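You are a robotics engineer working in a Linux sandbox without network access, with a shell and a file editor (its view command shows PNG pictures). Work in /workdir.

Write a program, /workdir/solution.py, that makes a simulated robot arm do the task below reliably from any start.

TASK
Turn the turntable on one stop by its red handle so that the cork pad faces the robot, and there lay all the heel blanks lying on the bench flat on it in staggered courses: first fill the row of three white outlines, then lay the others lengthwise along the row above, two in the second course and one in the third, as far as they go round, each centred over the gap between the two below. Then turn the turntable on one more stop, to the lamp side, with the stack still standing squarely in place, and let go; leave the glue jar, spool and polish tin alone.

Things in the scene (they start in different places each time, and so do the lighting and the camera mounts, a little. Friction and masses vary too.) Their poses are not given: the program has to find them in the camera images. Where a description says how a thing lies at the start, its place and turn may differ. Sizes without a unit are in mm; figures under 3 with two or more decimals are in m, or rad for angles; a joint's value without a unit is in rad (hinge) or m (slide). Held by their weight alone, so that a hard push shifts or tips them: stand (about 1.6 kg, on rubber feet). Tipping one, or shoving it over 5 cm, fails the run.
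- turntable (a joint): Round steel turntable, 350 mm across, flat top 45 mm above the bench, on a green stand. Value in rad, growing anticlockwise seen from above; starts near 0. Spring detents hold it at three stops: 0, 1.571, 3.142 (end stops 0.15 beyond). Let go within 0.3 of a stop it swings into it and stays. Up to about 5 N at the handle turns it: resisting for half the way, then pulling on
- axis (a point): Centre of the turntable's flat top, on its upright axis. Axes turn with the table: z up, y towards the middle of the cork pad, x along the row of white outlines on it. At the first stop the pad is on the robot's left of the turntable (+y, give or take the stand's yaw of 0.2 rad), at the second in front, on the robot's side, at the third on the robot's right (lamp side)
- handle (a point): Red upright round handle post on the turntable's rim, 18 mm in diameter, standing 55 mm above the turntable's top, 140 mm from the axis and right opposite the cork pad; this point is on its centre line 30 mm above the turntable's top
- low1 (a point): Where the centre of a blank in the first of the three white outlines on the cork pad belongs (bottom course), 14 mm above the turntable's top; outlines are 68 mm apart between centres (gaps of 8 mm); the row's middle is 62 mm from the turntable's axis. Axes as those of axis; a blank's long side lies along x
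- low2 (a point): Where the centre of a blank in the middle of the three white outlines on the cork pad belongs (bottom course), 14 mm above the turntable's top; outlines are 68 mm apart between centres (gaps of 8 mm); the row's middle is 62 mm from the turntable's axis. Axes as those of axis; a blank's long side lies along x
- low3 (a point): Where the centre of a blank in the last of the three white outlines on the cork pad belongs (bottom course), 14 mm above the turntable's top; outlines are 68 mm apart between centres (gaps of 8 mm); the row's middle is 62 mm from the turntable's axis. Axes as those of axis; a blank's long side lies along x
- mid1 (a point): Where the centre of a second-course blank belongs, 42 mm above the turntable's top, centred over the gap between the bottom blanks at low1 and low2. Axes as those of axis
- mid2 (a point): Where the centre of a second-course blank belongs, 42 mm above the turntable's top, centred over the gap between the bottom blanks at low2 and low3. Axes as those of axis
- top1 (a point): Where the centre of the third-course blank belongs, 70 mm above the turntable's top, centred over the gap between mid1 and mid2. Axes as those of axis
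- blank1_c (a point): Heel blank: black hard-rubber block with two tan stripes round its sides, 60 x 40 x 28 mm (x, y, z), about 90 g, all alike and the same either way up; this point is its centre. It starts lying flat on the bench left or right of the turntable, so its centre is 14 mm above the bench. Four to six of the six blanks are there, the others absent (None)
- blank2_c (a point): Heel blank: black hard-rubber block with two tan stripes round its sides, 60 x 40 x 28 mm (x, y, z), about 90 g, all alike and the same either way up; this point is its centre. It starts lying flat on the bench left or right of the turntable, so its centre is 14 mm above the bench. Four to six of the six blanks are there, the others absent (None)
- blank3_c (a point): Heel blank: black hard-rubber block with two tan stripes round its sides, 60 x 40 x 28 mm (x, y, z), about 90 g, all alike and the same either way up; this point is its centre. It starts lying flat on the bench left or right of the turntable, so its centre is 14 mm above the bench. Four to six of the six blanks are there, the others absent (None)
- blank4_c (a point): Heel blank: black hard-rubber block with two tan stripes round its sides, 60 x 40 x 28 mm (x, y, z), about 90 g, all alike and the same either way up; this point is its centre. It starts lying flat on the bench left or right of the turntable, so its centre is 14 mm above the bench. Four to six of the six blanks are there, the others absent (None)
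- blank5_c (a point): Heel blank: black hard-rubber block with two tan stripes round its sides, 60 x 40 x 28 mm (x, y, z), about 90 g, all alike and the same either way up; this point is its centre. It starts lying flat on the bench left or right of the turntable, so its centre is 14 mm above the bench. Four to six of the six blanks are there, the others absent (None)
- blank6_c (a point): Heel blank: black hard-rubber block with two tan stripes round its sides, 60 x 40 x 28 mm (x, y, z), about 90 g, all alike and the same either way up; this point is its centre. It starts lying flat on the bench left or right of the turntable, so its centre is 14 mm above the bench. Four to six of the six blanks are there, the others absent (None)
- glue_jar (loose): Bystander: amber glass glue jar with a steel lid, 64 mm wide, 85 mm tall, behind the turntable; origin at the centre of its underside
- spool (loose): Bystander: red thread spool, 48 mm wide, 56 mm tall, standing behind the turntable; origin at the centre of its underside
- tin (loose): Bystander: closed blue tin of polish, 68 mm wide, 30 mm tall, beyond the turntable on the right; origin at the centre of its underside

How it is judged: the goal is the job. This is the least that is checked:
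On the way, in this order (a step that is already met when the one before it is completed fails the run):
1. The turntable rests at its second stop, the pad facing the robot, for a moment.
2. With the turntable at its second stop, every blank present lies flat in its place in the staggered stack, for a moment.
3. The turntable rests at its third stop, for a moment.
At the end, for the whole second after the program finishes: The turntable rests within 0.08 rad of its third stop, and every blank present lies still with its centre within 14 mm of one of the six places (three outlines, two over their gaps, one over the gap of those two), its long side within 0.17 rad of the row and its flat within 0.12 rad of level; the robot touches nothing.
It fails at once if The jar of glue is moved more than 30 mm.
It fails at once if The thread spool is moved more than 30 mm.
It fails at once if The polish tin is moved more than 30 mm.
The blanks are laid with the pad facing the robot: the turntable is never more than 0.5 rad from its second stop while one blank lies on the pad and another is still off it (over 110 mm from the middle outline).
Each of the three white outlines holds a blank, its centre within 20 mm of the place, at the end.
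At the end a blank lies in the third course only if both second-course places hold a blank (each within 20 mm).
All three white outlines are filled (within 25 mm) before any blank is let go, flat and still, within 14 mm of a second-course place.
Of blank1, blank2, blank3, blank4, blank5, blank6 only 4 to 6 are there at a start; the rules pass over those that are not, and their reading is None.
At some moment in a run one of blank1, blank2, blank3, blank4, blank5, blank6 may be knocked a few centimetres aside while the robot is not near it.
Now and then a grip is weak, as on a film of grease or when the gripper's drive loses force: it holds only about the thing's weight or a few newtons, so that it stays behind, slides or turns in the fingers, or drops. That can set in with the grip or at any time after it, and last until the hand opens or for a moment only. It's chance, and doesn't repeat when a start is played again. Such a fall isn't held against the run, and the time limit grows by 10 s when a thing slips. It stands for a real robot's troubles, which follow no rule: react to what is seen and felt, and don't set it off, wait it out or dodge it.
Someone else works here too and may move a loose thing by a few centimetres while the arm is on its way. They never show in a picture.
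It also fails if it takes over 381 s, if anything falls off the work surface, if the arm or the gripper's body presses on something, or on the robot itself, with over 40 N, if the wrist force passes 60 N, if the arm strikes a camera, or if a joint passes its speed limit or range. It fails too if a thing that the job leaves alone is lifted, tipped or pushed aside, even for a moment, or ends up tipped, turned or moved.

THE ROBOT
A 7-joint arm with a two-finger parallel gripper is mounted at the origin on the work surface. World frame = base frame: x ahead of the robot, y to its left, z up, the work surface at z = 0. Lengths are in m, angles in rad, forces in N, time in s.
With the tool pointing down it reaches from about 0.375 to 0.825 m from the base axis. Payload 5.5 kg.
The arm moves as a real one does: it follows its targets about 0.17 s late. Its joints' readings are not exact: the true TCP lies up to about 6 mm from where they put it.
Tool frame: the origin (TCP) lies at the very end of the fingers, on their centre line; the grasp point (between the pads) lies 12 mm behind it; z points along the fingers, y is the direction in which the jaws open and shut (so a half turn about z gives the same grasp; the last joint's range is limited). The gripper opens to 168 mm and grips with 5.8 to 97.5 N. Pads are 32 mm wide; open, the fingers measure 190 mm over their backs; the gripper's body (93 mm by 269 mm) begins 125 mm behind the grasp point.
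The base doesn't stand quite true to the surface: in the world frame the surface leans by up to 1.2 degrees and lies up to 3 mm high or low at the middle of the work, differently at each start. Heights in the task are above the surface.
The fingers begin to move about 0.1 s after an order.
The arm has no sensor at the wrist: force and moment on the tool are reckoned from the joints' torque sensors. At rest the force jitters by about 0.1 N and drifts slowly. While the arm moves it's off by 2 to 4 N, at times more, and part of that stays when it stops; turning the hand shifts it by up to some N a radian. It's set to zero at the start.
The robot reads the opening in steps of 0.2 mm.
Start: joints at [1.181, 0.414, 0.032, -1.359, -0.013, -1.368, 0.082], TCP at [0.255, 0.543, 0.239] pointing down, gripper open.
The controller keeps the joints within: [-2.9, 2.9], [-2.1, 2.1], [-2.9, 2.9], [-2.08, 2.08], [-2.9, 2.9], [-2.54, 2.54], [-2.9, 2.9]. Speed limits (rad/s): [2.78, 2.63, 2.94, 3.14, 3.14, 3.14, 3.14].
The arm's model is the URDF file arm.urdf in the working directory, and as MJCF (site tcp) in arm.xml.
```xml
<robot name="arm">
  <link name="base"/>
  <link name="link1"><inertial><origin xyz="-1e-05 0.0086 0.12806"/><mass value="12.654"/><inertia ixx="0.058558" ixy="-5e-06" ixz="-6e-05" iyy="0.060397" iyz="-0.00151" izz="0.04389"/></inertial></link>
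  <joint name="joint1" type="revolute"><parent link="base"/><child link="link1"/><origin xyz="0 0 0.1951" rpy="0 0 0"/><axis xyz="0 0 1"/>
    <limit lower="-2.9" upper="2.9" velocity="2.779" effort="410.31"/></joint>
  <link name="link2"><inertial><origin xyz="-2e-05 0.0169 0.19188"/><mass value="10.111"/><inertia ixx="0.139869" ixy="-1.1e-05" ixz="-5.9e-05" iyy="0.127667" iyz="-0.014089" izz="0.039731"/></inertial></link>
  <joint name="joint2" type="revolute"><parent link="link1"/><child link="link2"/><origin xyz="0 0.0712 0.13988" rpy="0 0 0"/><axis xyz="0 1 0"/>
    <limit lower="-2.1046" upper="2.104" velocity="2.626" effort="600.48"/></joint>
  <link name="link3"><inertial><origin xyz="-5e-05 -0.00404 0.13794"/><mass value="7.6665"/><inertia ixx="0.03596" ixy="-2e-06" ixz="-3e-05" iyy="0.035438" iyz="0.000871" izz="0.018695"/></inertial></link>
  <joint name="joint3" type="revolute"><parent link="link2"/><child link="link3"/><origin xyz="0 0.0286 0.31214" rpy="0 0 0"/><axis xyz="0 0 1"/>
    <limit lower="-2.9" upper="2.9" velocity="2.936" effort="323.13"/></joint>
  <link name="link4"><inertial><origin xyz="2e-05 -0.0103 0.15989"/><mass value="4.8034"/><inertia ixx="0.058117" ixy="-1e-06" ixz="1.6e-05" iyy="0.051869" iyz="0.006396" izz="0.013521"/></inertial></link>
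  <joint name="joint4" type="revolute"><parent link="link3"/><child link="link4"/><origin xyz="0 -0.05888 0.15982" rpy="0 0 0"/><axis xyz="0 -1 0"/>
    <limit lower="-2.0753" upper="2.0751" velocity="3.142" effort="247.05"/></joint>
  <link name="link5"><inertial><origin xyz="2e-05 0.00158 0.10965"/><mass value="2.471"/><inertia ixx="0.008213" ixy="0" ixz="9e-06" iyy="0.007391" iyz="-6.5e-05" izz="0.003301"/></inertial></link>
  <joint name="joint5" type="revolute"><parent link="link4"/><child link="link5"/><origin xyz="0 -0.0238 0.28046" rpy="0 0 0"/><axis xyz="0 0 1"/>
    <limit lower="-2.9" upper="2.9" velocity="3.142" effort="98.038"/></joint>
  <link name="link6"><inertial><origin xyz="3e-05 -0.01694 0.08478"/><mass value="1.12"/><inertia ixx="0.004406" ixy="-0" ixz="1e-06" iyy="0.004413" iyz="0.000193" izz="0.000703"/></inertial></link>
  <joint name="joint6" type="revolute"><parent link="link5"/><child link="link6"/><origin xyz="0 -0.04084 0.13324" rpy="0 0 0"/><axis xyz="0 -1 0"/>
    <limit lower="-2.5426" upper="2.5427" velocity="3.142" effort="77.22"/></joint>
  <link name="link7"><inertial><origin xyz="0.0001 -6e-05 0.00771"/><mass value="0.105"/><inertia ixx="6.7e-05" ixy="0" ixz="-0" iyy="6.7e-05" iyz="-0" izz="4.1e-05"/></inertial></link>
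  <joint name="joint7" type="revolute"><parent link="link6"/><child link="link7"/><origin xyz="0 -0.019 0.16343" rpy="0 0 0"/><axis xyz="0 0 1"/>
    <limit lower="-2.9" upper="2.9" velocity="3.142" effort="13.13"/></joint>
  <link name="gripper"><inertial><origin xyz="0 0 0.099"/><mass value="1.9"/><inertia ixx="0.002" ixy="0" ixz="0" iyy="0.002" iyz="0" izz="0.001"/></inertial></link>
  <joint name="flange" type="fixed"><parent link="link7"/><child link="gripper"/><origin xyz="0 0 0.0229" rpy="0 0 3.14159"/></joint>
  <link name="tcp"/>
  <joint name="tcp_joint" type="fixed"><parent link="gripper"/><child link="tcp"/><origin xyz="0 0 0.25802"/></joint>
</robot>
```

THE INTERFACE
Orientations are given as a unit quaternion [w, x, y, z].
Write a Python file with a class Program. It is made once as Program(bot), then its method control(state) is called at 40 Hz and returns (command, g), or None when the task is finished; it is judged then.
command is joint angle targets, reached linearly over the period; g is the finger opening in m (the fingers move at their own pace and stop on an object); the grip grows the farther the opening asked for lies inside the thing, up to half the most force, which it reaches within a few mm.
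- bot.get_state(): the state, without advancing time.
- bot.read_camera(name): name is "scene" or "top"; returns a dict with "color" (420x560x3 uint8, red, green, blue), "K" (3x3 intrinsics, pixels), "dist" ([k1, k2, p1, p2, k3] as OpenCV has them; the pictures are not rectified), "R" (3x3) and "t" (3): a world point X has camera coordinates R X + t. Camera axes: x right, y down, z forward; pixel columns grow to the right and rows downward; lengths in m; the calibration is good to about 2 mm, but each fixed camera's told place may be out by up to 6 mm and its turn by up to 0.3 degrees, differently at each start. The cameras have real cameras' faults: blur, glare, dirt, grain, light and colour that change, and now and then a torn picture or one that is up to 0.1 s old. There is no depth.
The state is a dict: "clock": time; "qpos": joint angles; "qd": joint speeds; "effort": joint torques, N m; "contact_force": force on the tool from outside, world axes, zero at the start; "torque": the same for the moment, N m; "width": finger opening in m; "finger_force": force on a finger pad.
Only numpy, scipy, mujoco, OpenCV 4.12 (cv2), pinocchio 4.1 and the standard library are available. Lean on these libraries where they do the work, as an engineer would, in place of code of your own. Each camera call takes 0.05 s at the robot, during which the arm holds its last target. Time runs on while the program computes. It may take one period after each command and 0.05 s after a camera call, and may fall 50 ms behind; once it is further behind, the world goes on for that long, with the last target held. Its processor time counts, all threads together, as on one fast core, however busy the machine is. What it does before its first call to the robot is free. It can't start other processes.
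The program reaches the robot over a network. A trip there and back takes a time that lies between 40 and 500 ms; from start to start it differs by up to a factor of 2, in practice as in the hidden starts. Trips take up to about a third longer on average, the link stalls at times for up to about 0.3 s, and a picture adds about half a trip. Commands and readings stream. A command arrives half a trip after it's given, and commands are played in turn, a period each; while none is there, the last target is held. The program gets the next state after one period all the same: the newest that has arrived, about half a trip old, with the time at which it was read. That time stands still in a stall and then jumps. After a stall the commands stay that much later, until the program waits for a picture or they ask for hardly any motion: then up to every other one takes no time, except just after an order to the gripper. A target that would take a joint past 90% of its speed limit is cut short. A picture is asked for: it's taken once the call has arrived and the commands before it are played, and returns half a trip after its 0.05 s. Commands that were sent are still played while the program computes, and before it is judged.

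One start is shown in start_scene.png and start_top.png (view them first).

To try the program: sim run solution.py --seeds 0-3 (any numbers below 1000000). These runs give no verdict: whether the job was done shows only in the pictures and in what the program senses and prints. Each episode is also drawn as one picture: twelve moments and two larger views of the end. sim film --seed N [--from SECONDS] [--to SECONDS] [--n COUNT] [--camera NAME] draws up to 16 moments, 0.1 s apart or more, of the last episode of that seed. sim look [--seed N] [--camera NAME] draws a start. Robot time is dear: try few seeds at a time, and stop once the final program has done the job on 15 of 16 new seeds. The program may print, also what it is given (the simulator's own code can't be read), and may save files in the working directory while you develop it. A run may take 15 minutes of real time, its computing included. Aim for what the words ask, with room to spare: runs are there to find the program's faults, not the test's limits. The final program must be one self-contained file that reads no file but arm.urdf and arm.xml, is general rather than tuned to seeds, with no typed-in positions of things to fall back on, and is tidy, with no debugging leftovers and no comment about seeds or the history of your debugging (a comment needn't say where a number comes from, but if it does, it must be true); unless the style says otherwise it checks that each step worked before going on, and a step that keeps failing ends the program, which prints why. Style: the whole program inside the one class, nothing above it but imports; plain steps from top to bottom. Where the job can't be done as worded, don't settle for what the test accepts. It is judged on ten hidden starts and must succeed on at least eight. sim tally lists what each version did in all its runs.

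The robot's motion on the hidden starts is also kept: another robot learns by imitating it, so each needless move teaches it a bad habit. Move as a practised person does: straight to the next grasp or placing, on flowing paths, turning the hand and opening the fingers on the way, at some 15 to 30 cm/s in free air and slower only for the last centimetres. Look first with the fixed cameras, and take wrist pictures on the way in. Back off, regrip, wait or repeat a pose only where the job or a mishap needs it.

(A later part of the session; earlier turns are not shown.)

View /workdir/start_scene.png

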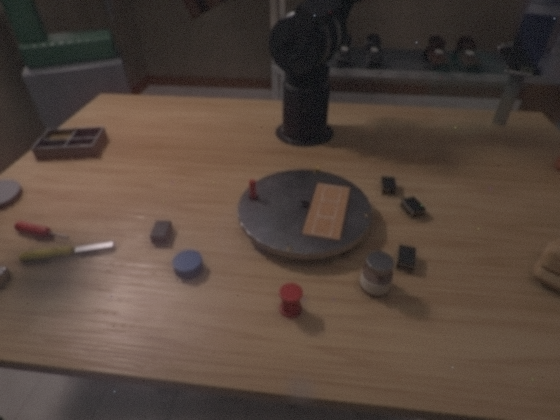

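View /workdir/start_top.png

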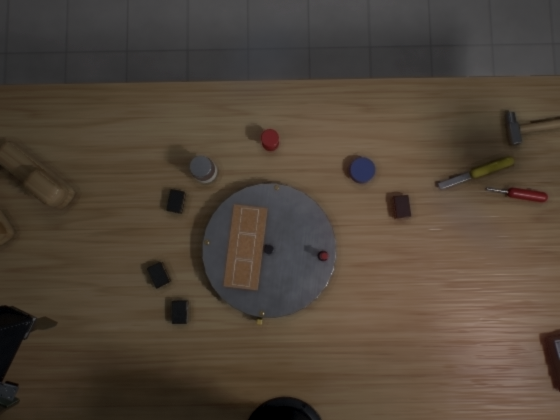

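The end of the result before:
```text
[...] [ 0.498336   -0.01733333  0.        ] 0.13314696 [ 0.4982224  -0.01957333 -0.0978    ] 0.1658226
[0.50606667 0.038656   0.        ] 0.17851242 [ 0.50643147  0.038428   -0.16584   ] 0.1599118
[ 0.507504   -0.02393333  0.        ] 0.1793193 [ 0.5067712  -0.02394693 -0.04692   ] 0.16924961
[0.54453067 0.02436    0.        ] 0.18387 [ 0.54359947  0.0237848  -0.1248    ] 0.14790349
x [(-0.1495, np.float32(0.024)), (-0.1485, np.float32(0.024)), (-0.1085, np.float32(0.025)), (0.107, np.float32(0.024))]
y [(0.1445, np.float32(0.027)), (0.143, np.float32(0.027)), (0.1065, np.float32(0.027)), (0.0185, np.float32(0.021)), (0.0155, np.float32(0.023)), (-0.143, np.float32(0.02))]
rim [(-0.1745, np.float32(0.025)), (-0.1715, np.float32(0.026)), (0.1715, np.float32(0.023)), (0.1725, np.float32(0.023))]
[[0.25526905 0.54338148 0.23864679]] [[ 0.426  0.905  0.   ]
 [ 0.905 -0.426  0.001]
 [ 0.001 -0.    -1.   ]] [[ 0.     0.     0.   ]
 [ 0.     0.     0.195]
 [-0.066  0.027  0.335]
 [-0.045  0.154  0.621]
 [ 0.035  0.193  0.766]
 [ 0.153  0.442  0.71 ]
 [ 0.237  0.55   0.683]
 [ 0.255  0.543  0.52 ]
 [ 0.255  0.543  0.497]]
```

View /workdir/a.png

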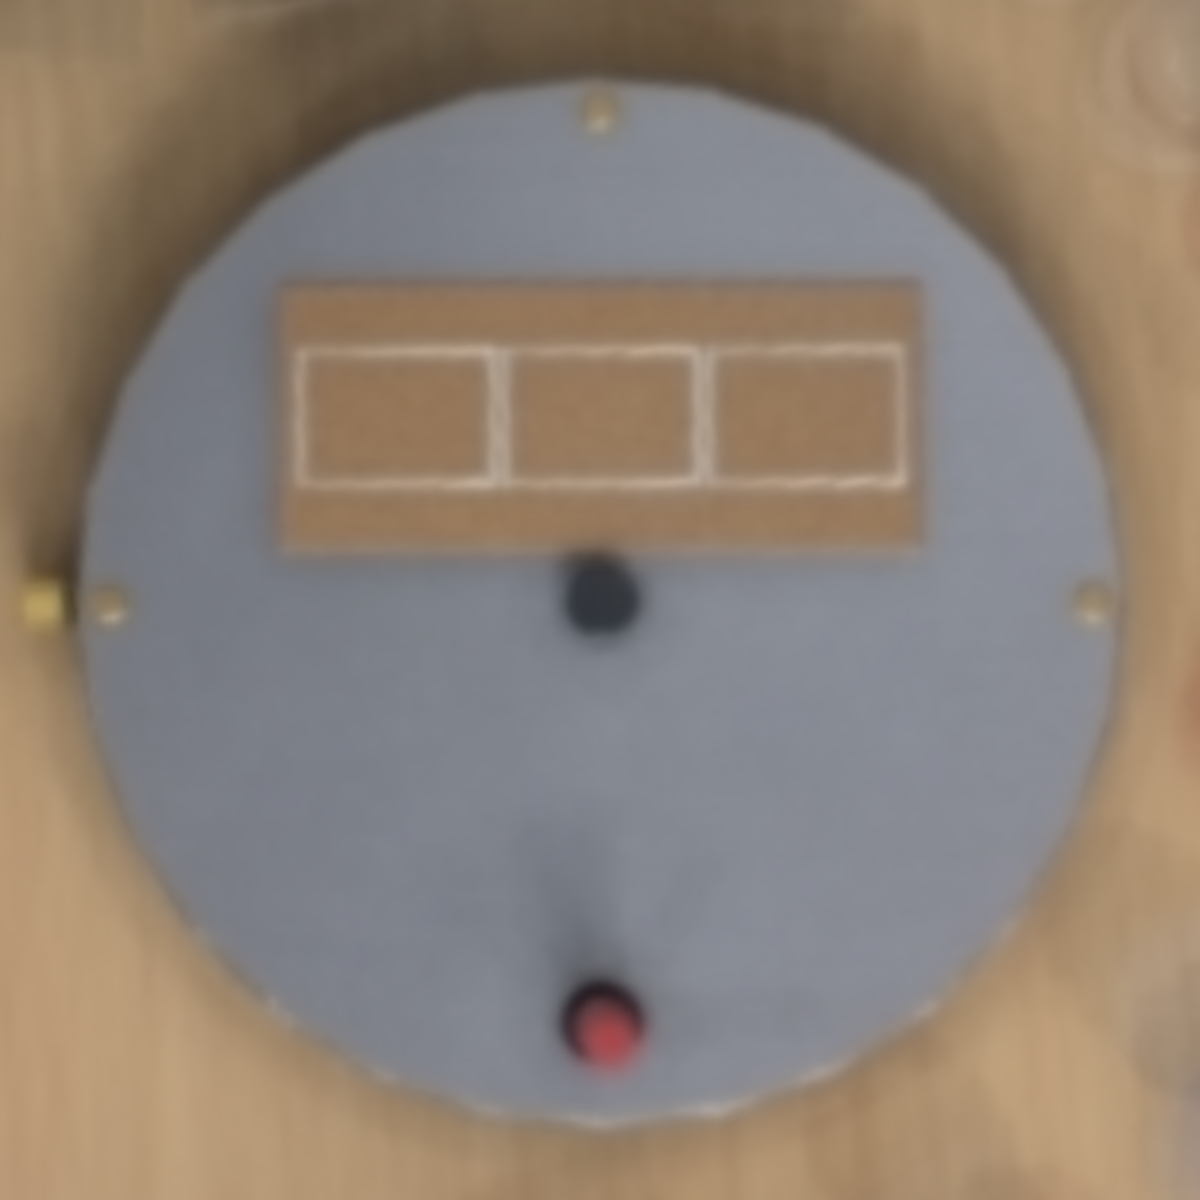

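```bash
cd /workdir; cat > base.py <<'E'
import itertools
from types import SimpleNamespace

import cv2
import mujoco
import numpy as np
from scipy.ndimage import convolve1d
from scipy.optimize import least_squares
from scipy.spatial.transform import Rotation


class Program:
    DT = 0.025
    BLANK = np.array([0.060, 0.040, 0.028])
    TABLE_RADIUS, TABLE_TOP = 0.175, 0.045
    PAD, ROW_OFFSET = np.array([0.214, 0.090]), 0.062
    HANDLE_ARM, HANDLE_RADIUS, HANDLE_HEIGHT = 0.140, 0.009, 0.055

    def __init__(self, bot):
        cv2.setNumThreads(1)
        self.bot = bot
        self.model = mujoco.MjModel.from_xml_path("arm.xml")
        self.data = mujoco.MjData(self.model)
        self.bench_turn, self.bench_origin = np.eye(3), np.zeros(3)
        self.scene_fix = np.zeros(6)
        self.steps = self.job()

    def control(self, state):
        self.state = state
        try:
            return next(self.steps, None)
        except RuntimeError as why:
            print("Stopped:", why)
            return None

    # geometry
    @staticmethod
    def wrap(angle, period=np.pi):
        return (angle + period / 2) % period - period / 2

    @staticmethod
    def carry_points(pose, points):
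        pose, points = np.asarray(pose, float), np.asarray(points, float)
        x, y, yaw = (pose[..., i, None] for i in range(3))
        c, s = np.cos(yaw), np.sin(yaw)
        return np.stack([x + c * points[:, 0] - s * points[:, 1],
                         y + s * points[:, 0] + c * points[:, 1], points[:, 2] + 0 * x], -1)

    def forward(self, q):
        self.data.qpos[:] = q
        mujoco.mj_kinematics(self.model, self.data)
        return self.data.site_xpos[0].copy(), self.data.site_xmat[0].reshape(3, 3).copy()

    def tool_pose(self, q):
        position, turn = self.forward(q)
        along = self.bench_turn.T @ turn[:, 0]
        return np.r_[self.bench_turn.T @ (position - self.bench_origin), np.arctan2(along[1], along[0])]

    def inverse(self, pose, q, rounds=3):
        goal = self.bench_turn @ pose[:3] + self.bench_origin
        c, s = np.cos(pose[3]), np.sin(pose[3])
        goal_turn = self.bench_turn @ np.array([[c, s, 0], [s, -c, 0], [0, 0, -1]])
        q, jac, free = q.copy(), np.zeros((6, 7)), [0, 1, 3, 4, 5, 6]
        for _ in range(rounds):
            position, turn = self.forward(q)
            mujoco.mj_comPos(self.model, self.data)
            mujoco.mj_jacSite(self.model, self.data, jac[:3], jac[3:], 0)
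            error = np.r_[goal - position, cv2.Rodrigues(goal_turn @ turn.T)[0].ravel()]
            q[free] += np.linalg.solve(jac[:, free], error)
        return q

    def path(self, legs):
        pose, steps = self.pose, []
        for goal, speed in legs:
            change = np.asarray(goal) - pose
            count = int(max(np.linalg.norm(change[:3]) / speed, abs(change[3]) / 1.6) / self.DT) + 1
            steps += [change / count] * count
            pose = pose + change
        window = np.hanning(17)[1:-1]
        steps = convolve1d(np.pad(steps, ((7, 7), (0, 0))), window / window.sum(), axis=0, mode="constant")
        return self.pose + np.cumsum(steps, axis=0)

    def move(self, legs, opening=None):
        if opening is not None: self.opening = opening
        for pose in self.path(legs):
            self.pose, self.q = pose, self.inverse(pose, self.q)
            yield self.q, self.opening

    def wait(self, t):
        for _ in range(int(t / self.DT)):
            yield self.q, self.opening

    # vision
    def view(self, name, shot):
        turn, shift = np.array(shot["R"]), np.array(shot["t"])
        if name == "scene":
            fix = cv2.Rodrigues(self.scene_fix[:3])[0]
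            turn, shift = fix @ turn, fix @ shift + self.scene_fix[3:]
        v = SimpleNamespace(K=np.array(shot["K"]), dist=np.array(shot["dist"]), R=turn @ self.bench_turn,
                            t=turn @ self.bench_origin + shift)
        v.eye = -v.R.T @ v.t
        colour = cv2.GaussianBlur(shot["color"].astype(np.float32), (0, 0), 0.6 if name == "top" else 0.9)
        v.colour = colour
        return v

    @staticmethod
    def project(v, points):
        cam = points.astype(np.float32) @ v.R.T.astype(np.float32) + v.t.astype(np.float32)
        x, y = cam[..., 0] / cam[..., 2], cam[..., 1] / cam[..., 2]
        r2 = x * x + y * y
        bend = 1 + float(v.dist[0]) * r2 + float(v.dist[1]) * r2 * r2
        return np.stack([x * bend * v.K[0, 0] + v.K[0, 2], y * bend * v.K[1, 1] + v.K[1, 2]], -1).astype(np.float32)

    def sample(self, v, image, points):
        return cv2.remap(image, self.project(v, points), None, cv2.INTER_LINEAR, borderMode=cv2.BORDER_REPLICATE)
E
cat > p2.py <<'E'
from base import *
import pickle,glob,time
P=Program.__new__(Program); P.bench_turn=np.eye(3); P.bench_origin=np.zeros(3); P.scene_fix=np.zeros(6)
cv2.setNumThreads(1)
def detect(v):
    r=.0025
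    X,Y=np.meshgrid(np.arange(.2,.85,r),np.arange(-.55,.55,r),indexing='ij')
    o=P.sample(v,v.colour,np.stack([X,Y,0*X+.028],-1))
    L=np.log(o[...,0]+o[...,1]*.5+10)
    best=np.full(L.shape,-1,'f'); ang=np.zeros(L.shape)
    h,w=L.shape
    for a in np.arange(12)*np.pi/12:
        def ker(cx,cy,sx,sy):
            yy,xx=np.mgrid[-18:19,-18:19]*r
            u=yy*np.cos(a)+xx*np.sin(a); t=-yy*np.sin(a)+xx*np.cos(a)
            k=((abs(u-cx)<=sx)&(abs(t-cy)<=sy)).astype('f'); return k/k.sum()
        ins=cv2.filter2D(L,-1,ker(0,0,.026,.016))
        s=np.sort([cv2.filter2D(L,-1,ker(*k))-ins for k in [(.036,0,.003,.018),(-.036,0,.003,.018),(0,.027,.026,.003),(0,-.027,.026,.003)]],0)
        s=s[:2].mean(0)
        ang[s>best]=a; best=np.maximum(best,s)
    out=[]
    for _ in range(9):
        i,j=np.unravel_index(best.argmax(),best.shape)
        out.append((X[i,j],Y[i,j],ang[i,j],best[i,j],*o[i-3:i+4,j-3:j+4].mean((0,1))))
        best[np.hypot(X-X[i,j],Y-Y[i,j])<.035]=-1
    return np.array(out)
np.set_printoptions(precision=3,suppress=True,linewidth=160)
for f in sorted(glob.glob('data/s*.pkl')):
    v=P.view('top',pickle.load(open(f,'rb'))['top'][0]); t=time.time(); print(detect(v),time.time()-t)
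E
python p2.py
```

```text
[[  0.34    0.252   0.262   0.701  60.177  48.007  48.962]
 [  0.508  -0.258   0.262   0.538  46.729  43.809  44.501]
 [  0.42   -0.325   2.88    0.492  68.697  47.616  48.776]
 [  0.563   0.28    2.618   0.469  52.55   53.704  54.045]
 [  0.548  -0.335   2.88    0.383  71.266  46.979  47.403]
 [  0.548   0.037   2.094   0.304  70.448  67.951  70.734]
 [  0.553  -0.105   1.047   0.256  88.54   59.2    63.395]
 [  0.705  -0.235   0.524   0.196 116.816  96.594 159.212]
 [  0.778   0.052   1.833   0.195 138.212 104.873  78.191]] 2.264577865600586
[[  0.448   0.297   2.88    0.686  41.41   43.971  40.519]
 [  0.535   0.28    2.88    0.67   46.714  49.595  47.198]
 [  0.605  -0.318   2.88    0.623  46.817  47.776  44.993]
 [  0.425   0.225   0.      0.603  41.25   41.95   38.439]
 [  0.378  -0.265   2.88    0.533  58.025  57.696  59.609]
 [  0.69   -0.243   0.524   0.369  56.276  75.635 118.987]
 [  0.505  -0.015   2.88    0.353  47.136  50.543  50.893]
 [  0.483  -0.138   1.309   0.244  81.272  82.195  82.121]
 [  0.733   0.242   2.356   0.229 124.044 109.612  96.432]] 2.320584535598755
[[ 0.32   0.315  0.     1.06   7.513 10.118 13.053]
 [ 0.638  0.317  2.88   0.808 20.021 23.022 25.894]
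 [ 0.49   0.265  0.     0.792 12.923 15.606 18.452]
 [ 0.575 -0.26   0.     0.622 39.695 32.518 35.599]
 [ 0.45  -0.345  2.356  0.461 41.135 30.277 33.685]
 [ 0.588  0.007  2.88   0.31  36.101 42.583 49.283]
 [ 0.708 -0.533  2.356  0.277 54.656 45.386 28.619]
 [ 0.675 -0.473  1.309  0.26  55.44  52.223 49.807]
 [ 0.66  -0.44   1.571  0.246 59.313 58.463 59.515]] 2.5832488536834717
[[  0.338   0.327   0.      0.656  77.266  81.491  83.862]
 [  0.313  -0.303   2.88    0.638  67.767  71.269  73.453]
 [  0.433   0.305   0.      0.533  85.93   90.063  92.534]
 [  0.59   -0.243   0.524   0.325 126.277 119.483 122.914]
 [  0.513  -0.023   2.094   0.249 108.488 116.138 124.815]
 [  0.488  -0.15    1.309   0.239 132.194 127.822 134.727]
 [  0.758  -0.213   0.785   0.209 128.781 163.667 239.302]
 [  0.34    0.05    1.571   0.184 152.592 127.864 103.144]
 [  0.743  -0.168   0.      0.172 153.342 131.153 129.761]] 2.2269909381866455
[[  0.415   0.275   0.      0.569  33.477  38.145  44.473]
 [  0.458  -0.238   0.      0.46   47.355  46.94   55.224]
 [  0.56   -0.338   1.309   0.39   46.029  45.016  50.803]
 [  0.393  -0.32    2.618   0.374  59.894  50.359  52.806]
 [  0.498  -0.02    2.88    0.314  33.383  37.902  48.367]
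 [  0.683  -0.49    2.618   0.304  72.793  68.801  67.576]
 [  0.665  -0.453   1.309   0.245  73.673  72.716  80.4  ]
 [  0.493  -0.148   0.262   0.232  50.525  49.082  63.62 ]
 [  0.708  -0.233   2.88    0.228  46.907  68.427 125.54 ]] 2.0803399085998535
[[ 0.403  0.37   0.     0.669 35.32  36.264 35.444]
 [ 0.45  -0.275  2.88   0.624 35.792 34.185 33.359]
 [ 0.575  0.332  0.262  0.607 41.939 42.739 41.675]
 [ 0.438  0.28   0.     0.513 39.604 40.223 39.089]
 [ 0.408 -0.353  0.262  0.41  65.944 48.248 47.145]
 [ 0.62  -0.298  0.     0.356 75.314 56.    54.883]
 [ 0.505  0.047  1.833  0.291 57.956 58.02  57.726]
 [ 0.333  0.107  1.571  0.274 90.046 73.937 55.135]
 [ 0.483 -0.093  1.047  0.231 70.417 45.598 48.086]] 2.1974775791168213
[[  0.325   0.31    2.88    0.834  22.14   23.391  25.202]
 [  0.423   0.322   0.262   0.789  28.032  27.7    28.637]
 [  0.338  -0.298   2.88    0.726  32.66   30.733  31.891]
 [  0.633   0.317   2.88    0.45   39.086  39.095  37.43 ]
 [  0.325  -0.053   1.309   0.374  54.932  41.641  31.387]
 [  0.638  -0.283   1.571   0.37   49.763  47.879  48.822]
 [  0.505  -0.015   1.833   0.361  52.717  47.09   50.748]
 [  0.718  -0.175   1.047   0.306  55.347  69.743 107.781]
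 [  0.738   0.025   1.309   0.3    84.416  60.286  47.392]] 2.0766451358795166
[[ 0.388  0.252  2.88   0.665 46.839 47.364 46.539]
 [ 0.51   0.22   1.047  0.428 43.767 44.407 43.8  ]
 [ 0.543 -0.325  0.     0.406 83.548 60.974 42.517]
 [ 0.493 -0.233  0.     0.375 72.971 70.264 69.091]
 [ 0.63   0.242  2.88   0.357 65.116 65.343 63.675]
 [ 0.475  0.21   2.618  0.33  45.533 39.976 33.051]
 [ 0.548  0.025  2.618  0.322 60.493 62.902 65.509]
 [ 0.74  -0.245  0.262  0.308 92.034 72.188 65.148]
 [ 0.37   0.077  1.833  0.264 91.55  75.631 56.044]] 2.049245595932007
```

```bash
cd /workdir; cat > p3.py <<'E'
from base import *
import pickle,glob,time
P=Program.__new__(Program); P.bench_turn=np.eye(3); P.bench_origin=np.zeros(3); P.scene_fix=np.zeros(6)
for cam in ('top','scene'):
  ims=[]
  for f in sorted(glob.glob('data/s*.pkl')):
    v=P.view(cam,pickle.load(open(f,'rb'))[cam][0])
    c=v.colour
    sm=cv2.resize(c,None,fx=.25,fy=.25,interpolation=cv2.INTER_AREA).astype('uint8')
    bg=cv2.resize(cv2.medianBlur(sm,21),c.shape[1::-1]).astype('f')
    r=(c+3)/(bg+3)
    a=-np.log(r[...,0]); b=np.log(r[...,2]/r[...,0])
    m=np.hstack([a,b*2,(a+1.5*b)/1.6])
    ims.append(np.hstack([x[130:340,120:450] if cam=='top' else x[130:340,120:450] for x in np.hsplit(m,3)]))
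  cv2.imwrite(cam+'0.png',cv2.applyColorMap((np.hstack([np.vstack(ims[:4]),np.vstack(ims[4:])])*200).clip(0,255).astype('uint8'),cv2.COLORMAP_TURBO))
E
python p3.py
```

View /workdir/top0.png

View /workdir/scene0.png

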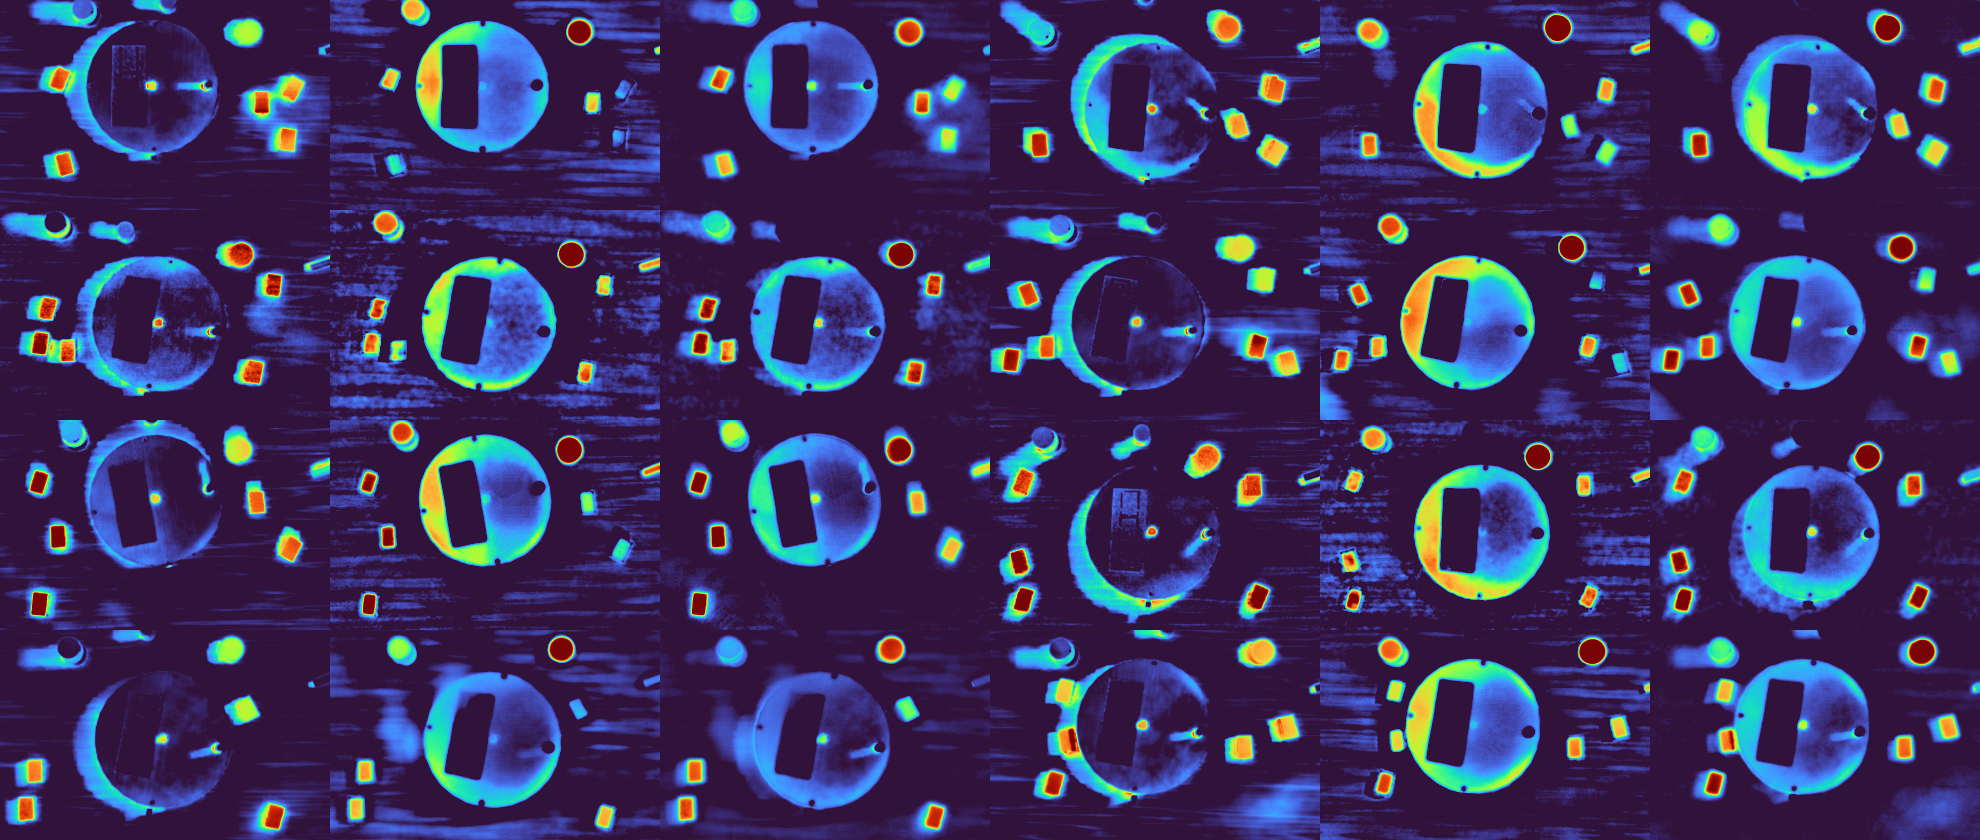

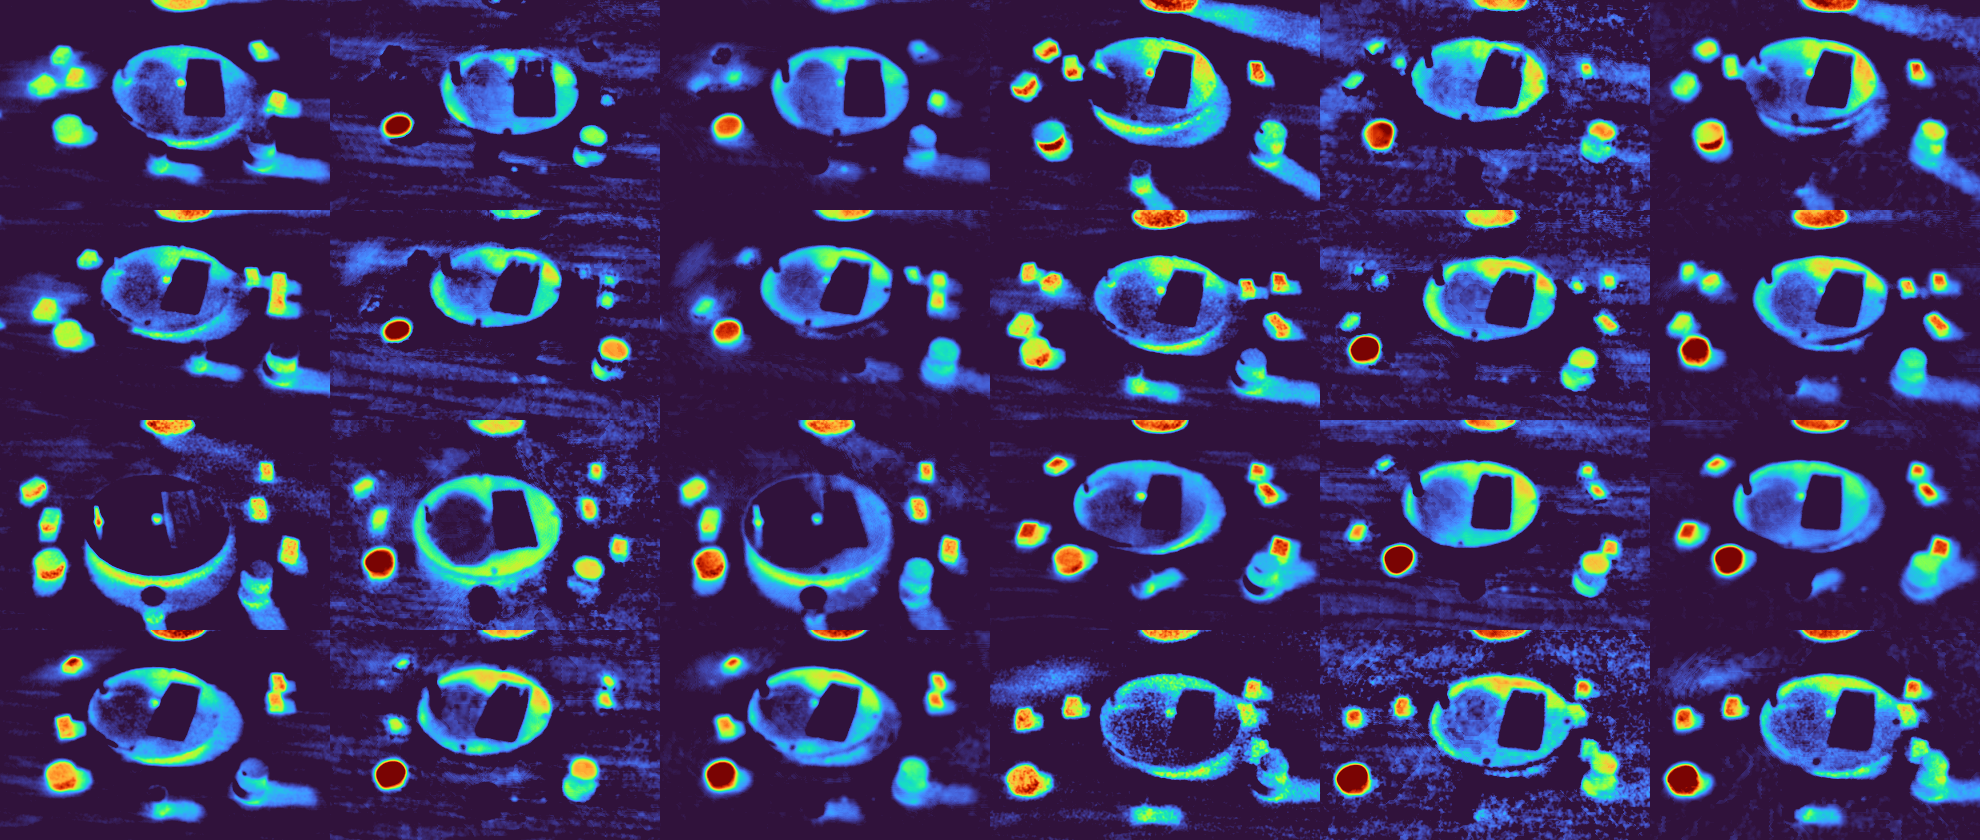

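```bash
cd /workdir; cat > p4.py <<'E'
from base import *
import pickle,glob,time
P=Program.__new__(Program); P.bench_turn=np.eye(3); P.bench_origin=np.zeros(3); P.scene_fix=np.zeros(6)
np.set_printoptions(precision=2,suppress=True,linewidth=200)
r=.002
X,Y=np.meshgrid(np.arange(.15,.93,r),np.arange(-.56,.56,2*r),indexing='ij')
for n,f in enumerate(sorted(glob.glob('data/s*.pkl'))):
  d=pickle.load(open(f,'rb'))
  for k in (0,2):
    g=[]
    for cam in ('top','scene'):
        v=P.view(cam,d[cam][k])
        o=np.log(P.sample(v,v.colour.sum(-1)+10,np.stack([X,Y,0*X],-1)))
        o=cv2.GaussianBlur(o,(0,0),2,sigmaY=1.2)-cv2.GaussianBlur(o,(0,0),2,sigmaY=5)
        g.append(np.clip(o,-.025,.025))
    if n==1 and k==0: cv2.imwrite('a.png',cv2.resize((np.vstack(g)*4000+128).astype('uint8'),None,fx=3,fy=1.5))
    S=[];pts=[]
    for i in range(16,X.shape[0]-66,50):
        row=[]
        for j in range(0,X.shape[1]-39,40):
            c=cv2.matchTemplate(g[1][i-16:i+66,j:j+40],g[0][i:i+50,j:j+40],cv2.TM_CCOEFF_NORMED).ravel()
            m=c[1:-1].argmax()+1; sh=(m-16+.5*(c[m-1]-c[m+1])/(c[m-1]+c[m+1]-2*c[m]))*r
            row.append(f'{sh*1000:6.1f}({c[m]:.2f})')
            if c[m]>.5: pts.append((X[i+25,0]-.5,Y[0,j+20],sh))
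        S.append(' '.join(row))
    pts=np.array(pts)
    if k==0 and n in(1,2,6): print('\n'.join(S))
    s=least_squares(lambda p:(p[0]+p[1]*pts[:,0]+p[2]*pts[:,1]+p[3]*pts[:,0]*pts[:,1]+p[4]*pts[:,0]**2-pts[:,2])/.001,np.r_[np.median(pts[:,2]),0,0,0,0],loss='cauchy')
    print(n,len(pts),s.x*1000,np.median(abs(s.fun)))
E
python p4.py
```

```text
0 31 [  5.83 -32.28  -6.5    3.58  20.58] 0.36770028428377216
0 31 [  5.78 -32.67  -6.28   2.13  22.03] 0.3598831964658614
  11.5(0.61)    9.0(0.61)    4.3(0.24)    3.2(0.33)   -4.3(0.50)   -8.6(0.39)  -13.5(0.47)
  11.8(0.66)  -26.9(0.46)   17.2(0.10)   -2.8(-0.04)  -68.5(0.32)   -9.2(0.54)  -14.1(0.76)
   8.6(0.71)    4.6(0.69)   -0.1(0.33)    5.4(0.34)   -7.9(0.34)   -9.7(0.46)  -14.8(0.71)
   6.5(0.76)    4.3(0.36)    1.3(0.23)   10.2(0.36)   -8.2(0.30)  -10.5(0.74)  -14.8(0.76)
   5.3(0.42)   -2.0(0.45)   -4.5(0.30)  -27.6(0.16)   -9.4(0.37)  -11.5(0.72)  -15.2(0.79)
   4.9(0.62)   -0.1(0.63)   -3.7(0.77)   -6.7(0.60)   -9.1(0.73)  -14.8(0.36)  -15.5(0.89)
   2.5(0.88)   -2.3(0.91)   -5.5(0.91)   -7.3(0.92)  -10.3(0.92)  -13.0(0.58)  -16.1(0.95)
1 26 [ -3.58 -12.35 -22.94  16.1    1.55] 0.35195144232160347
1 29 [ -3.26 -11.91 -22.96  14.92  -2.94] 0.4526724623785413
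   4.1(0.61)    3.3(0.72)    4.3(0.51)    4.6(0.36)    1.6(0.45)  -26.6(0.38)    2.9(0.55)
   5.9(0.82)    5.6(0.52)    4.2(0.31)    0.3(0.28)    5.5(0.29)    6.5(0.59)    6.8(0.74)
   6.8(0.38)    2.3(0.49)    7.7(0.28)   15.6(0.28)   10.2(0.48)  -23.7(0.28)    6.6(0.62)
   8.6(0.70)  -17.6(0.18)    9.2(0.25)   23.1(0.32)    9.8(0.37)    5.9(0.66)    9.7(0.75)
  12.6(0.33)    9.8(0.59)   10.2(0.15)    6.2(0.09)   11.2(0.35)  -15.2(0.39)    9.8(0.74)
  12.4(0.72)   13.5(0.76)  -21.9(0.34)  -33.4(0.63)  -33.4(0.27)   10.7(0.58)   11.8(0.87)
  14.3(0.86)   14.2(0.93)   15.0(0.85)   14.6(0.44)   14.1(0.76)   13.9(0.73)   12.7(0.84)
2 25 [ 8.09 15.55 -0.12 -3.54  6.69] 0.5180852613729594
2 24 [  8.88  19.97  -1.5    2.29 -12.67] 0.6831106396090931
3 31 [-18.91  15.12 -17.47  11.99  -6.55] 0.47524162156176164
3 32 [-18.89  13.8  -17.02  11.31  -2.3 ] 0.3425251944711456
4 24 [ -0.95   7.44 -24.46   7.96   7.54] 0.3021545682066885
4 26 [ -1.12  12.28 -23.65   6.11  -6.43] 0.3731059175558895
5 28 [-15.2   38.76   0.41  -8.47 -18.09] 0.3446525405127621
5 28 [-15.41  37.77  -0.25  -3.04 -13.46] 0.3688392414165024
  -0.4(0.60)   -1.2(0.34)   -5.9(0.45)  -33.5(0.26)   -6.2(0.73)  -10.7(0.34)  -10.0(0.55)
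   1.4(0.70)   -0.5(0.36)    2.5(0.24)   -7.3(0.28)   -2.8(0.66)   -7.1(0.46)   -6.9(0.71)
   2.0(0.81)    1.8(0.82)    4.6(0.20)   15.9(0.15)   28.8(0.41)   -2.6(0.60)   -4.0(0.82)
   4.4(0.83)    1.6(0.70)    2.2(0.10)   16.9(0.46)   -1.4(0.40)   -1.7(0.85)   -2.4(0.76)
   3.1(0.46)    4.9(0.58)    2.8(0.40)  -38.2(0.38)    0.9(0.32)   -1.5(0.36)   -1.0(0.86)
   4.7(0.35)    5.3(0.86)    3.5(0.63)    6.2(0.31)    2.8(0.81)    1.9(0.54)    0.4(0.90)
   6.7(0.86)    6.1(0.92)    5.6(0.96)    4.5(0.64)    4.3(0.95)    3.6(0.83)    2.3(0.93)
6 28 [ 0.3  16.39 -7.13  7.77 -9.81] 0.2737094550512983
6 28 [-0.08 16.38 -7.51  8.98 -5.36] 0.2693024661880438
7 19 [ -9.9   -2.65 -16.55  16.34   0.6 ] 0.2373221936247151
7 18 [-10.15  -1.88 -15.55  10.62  -0.95] 0.3146391252391253
```

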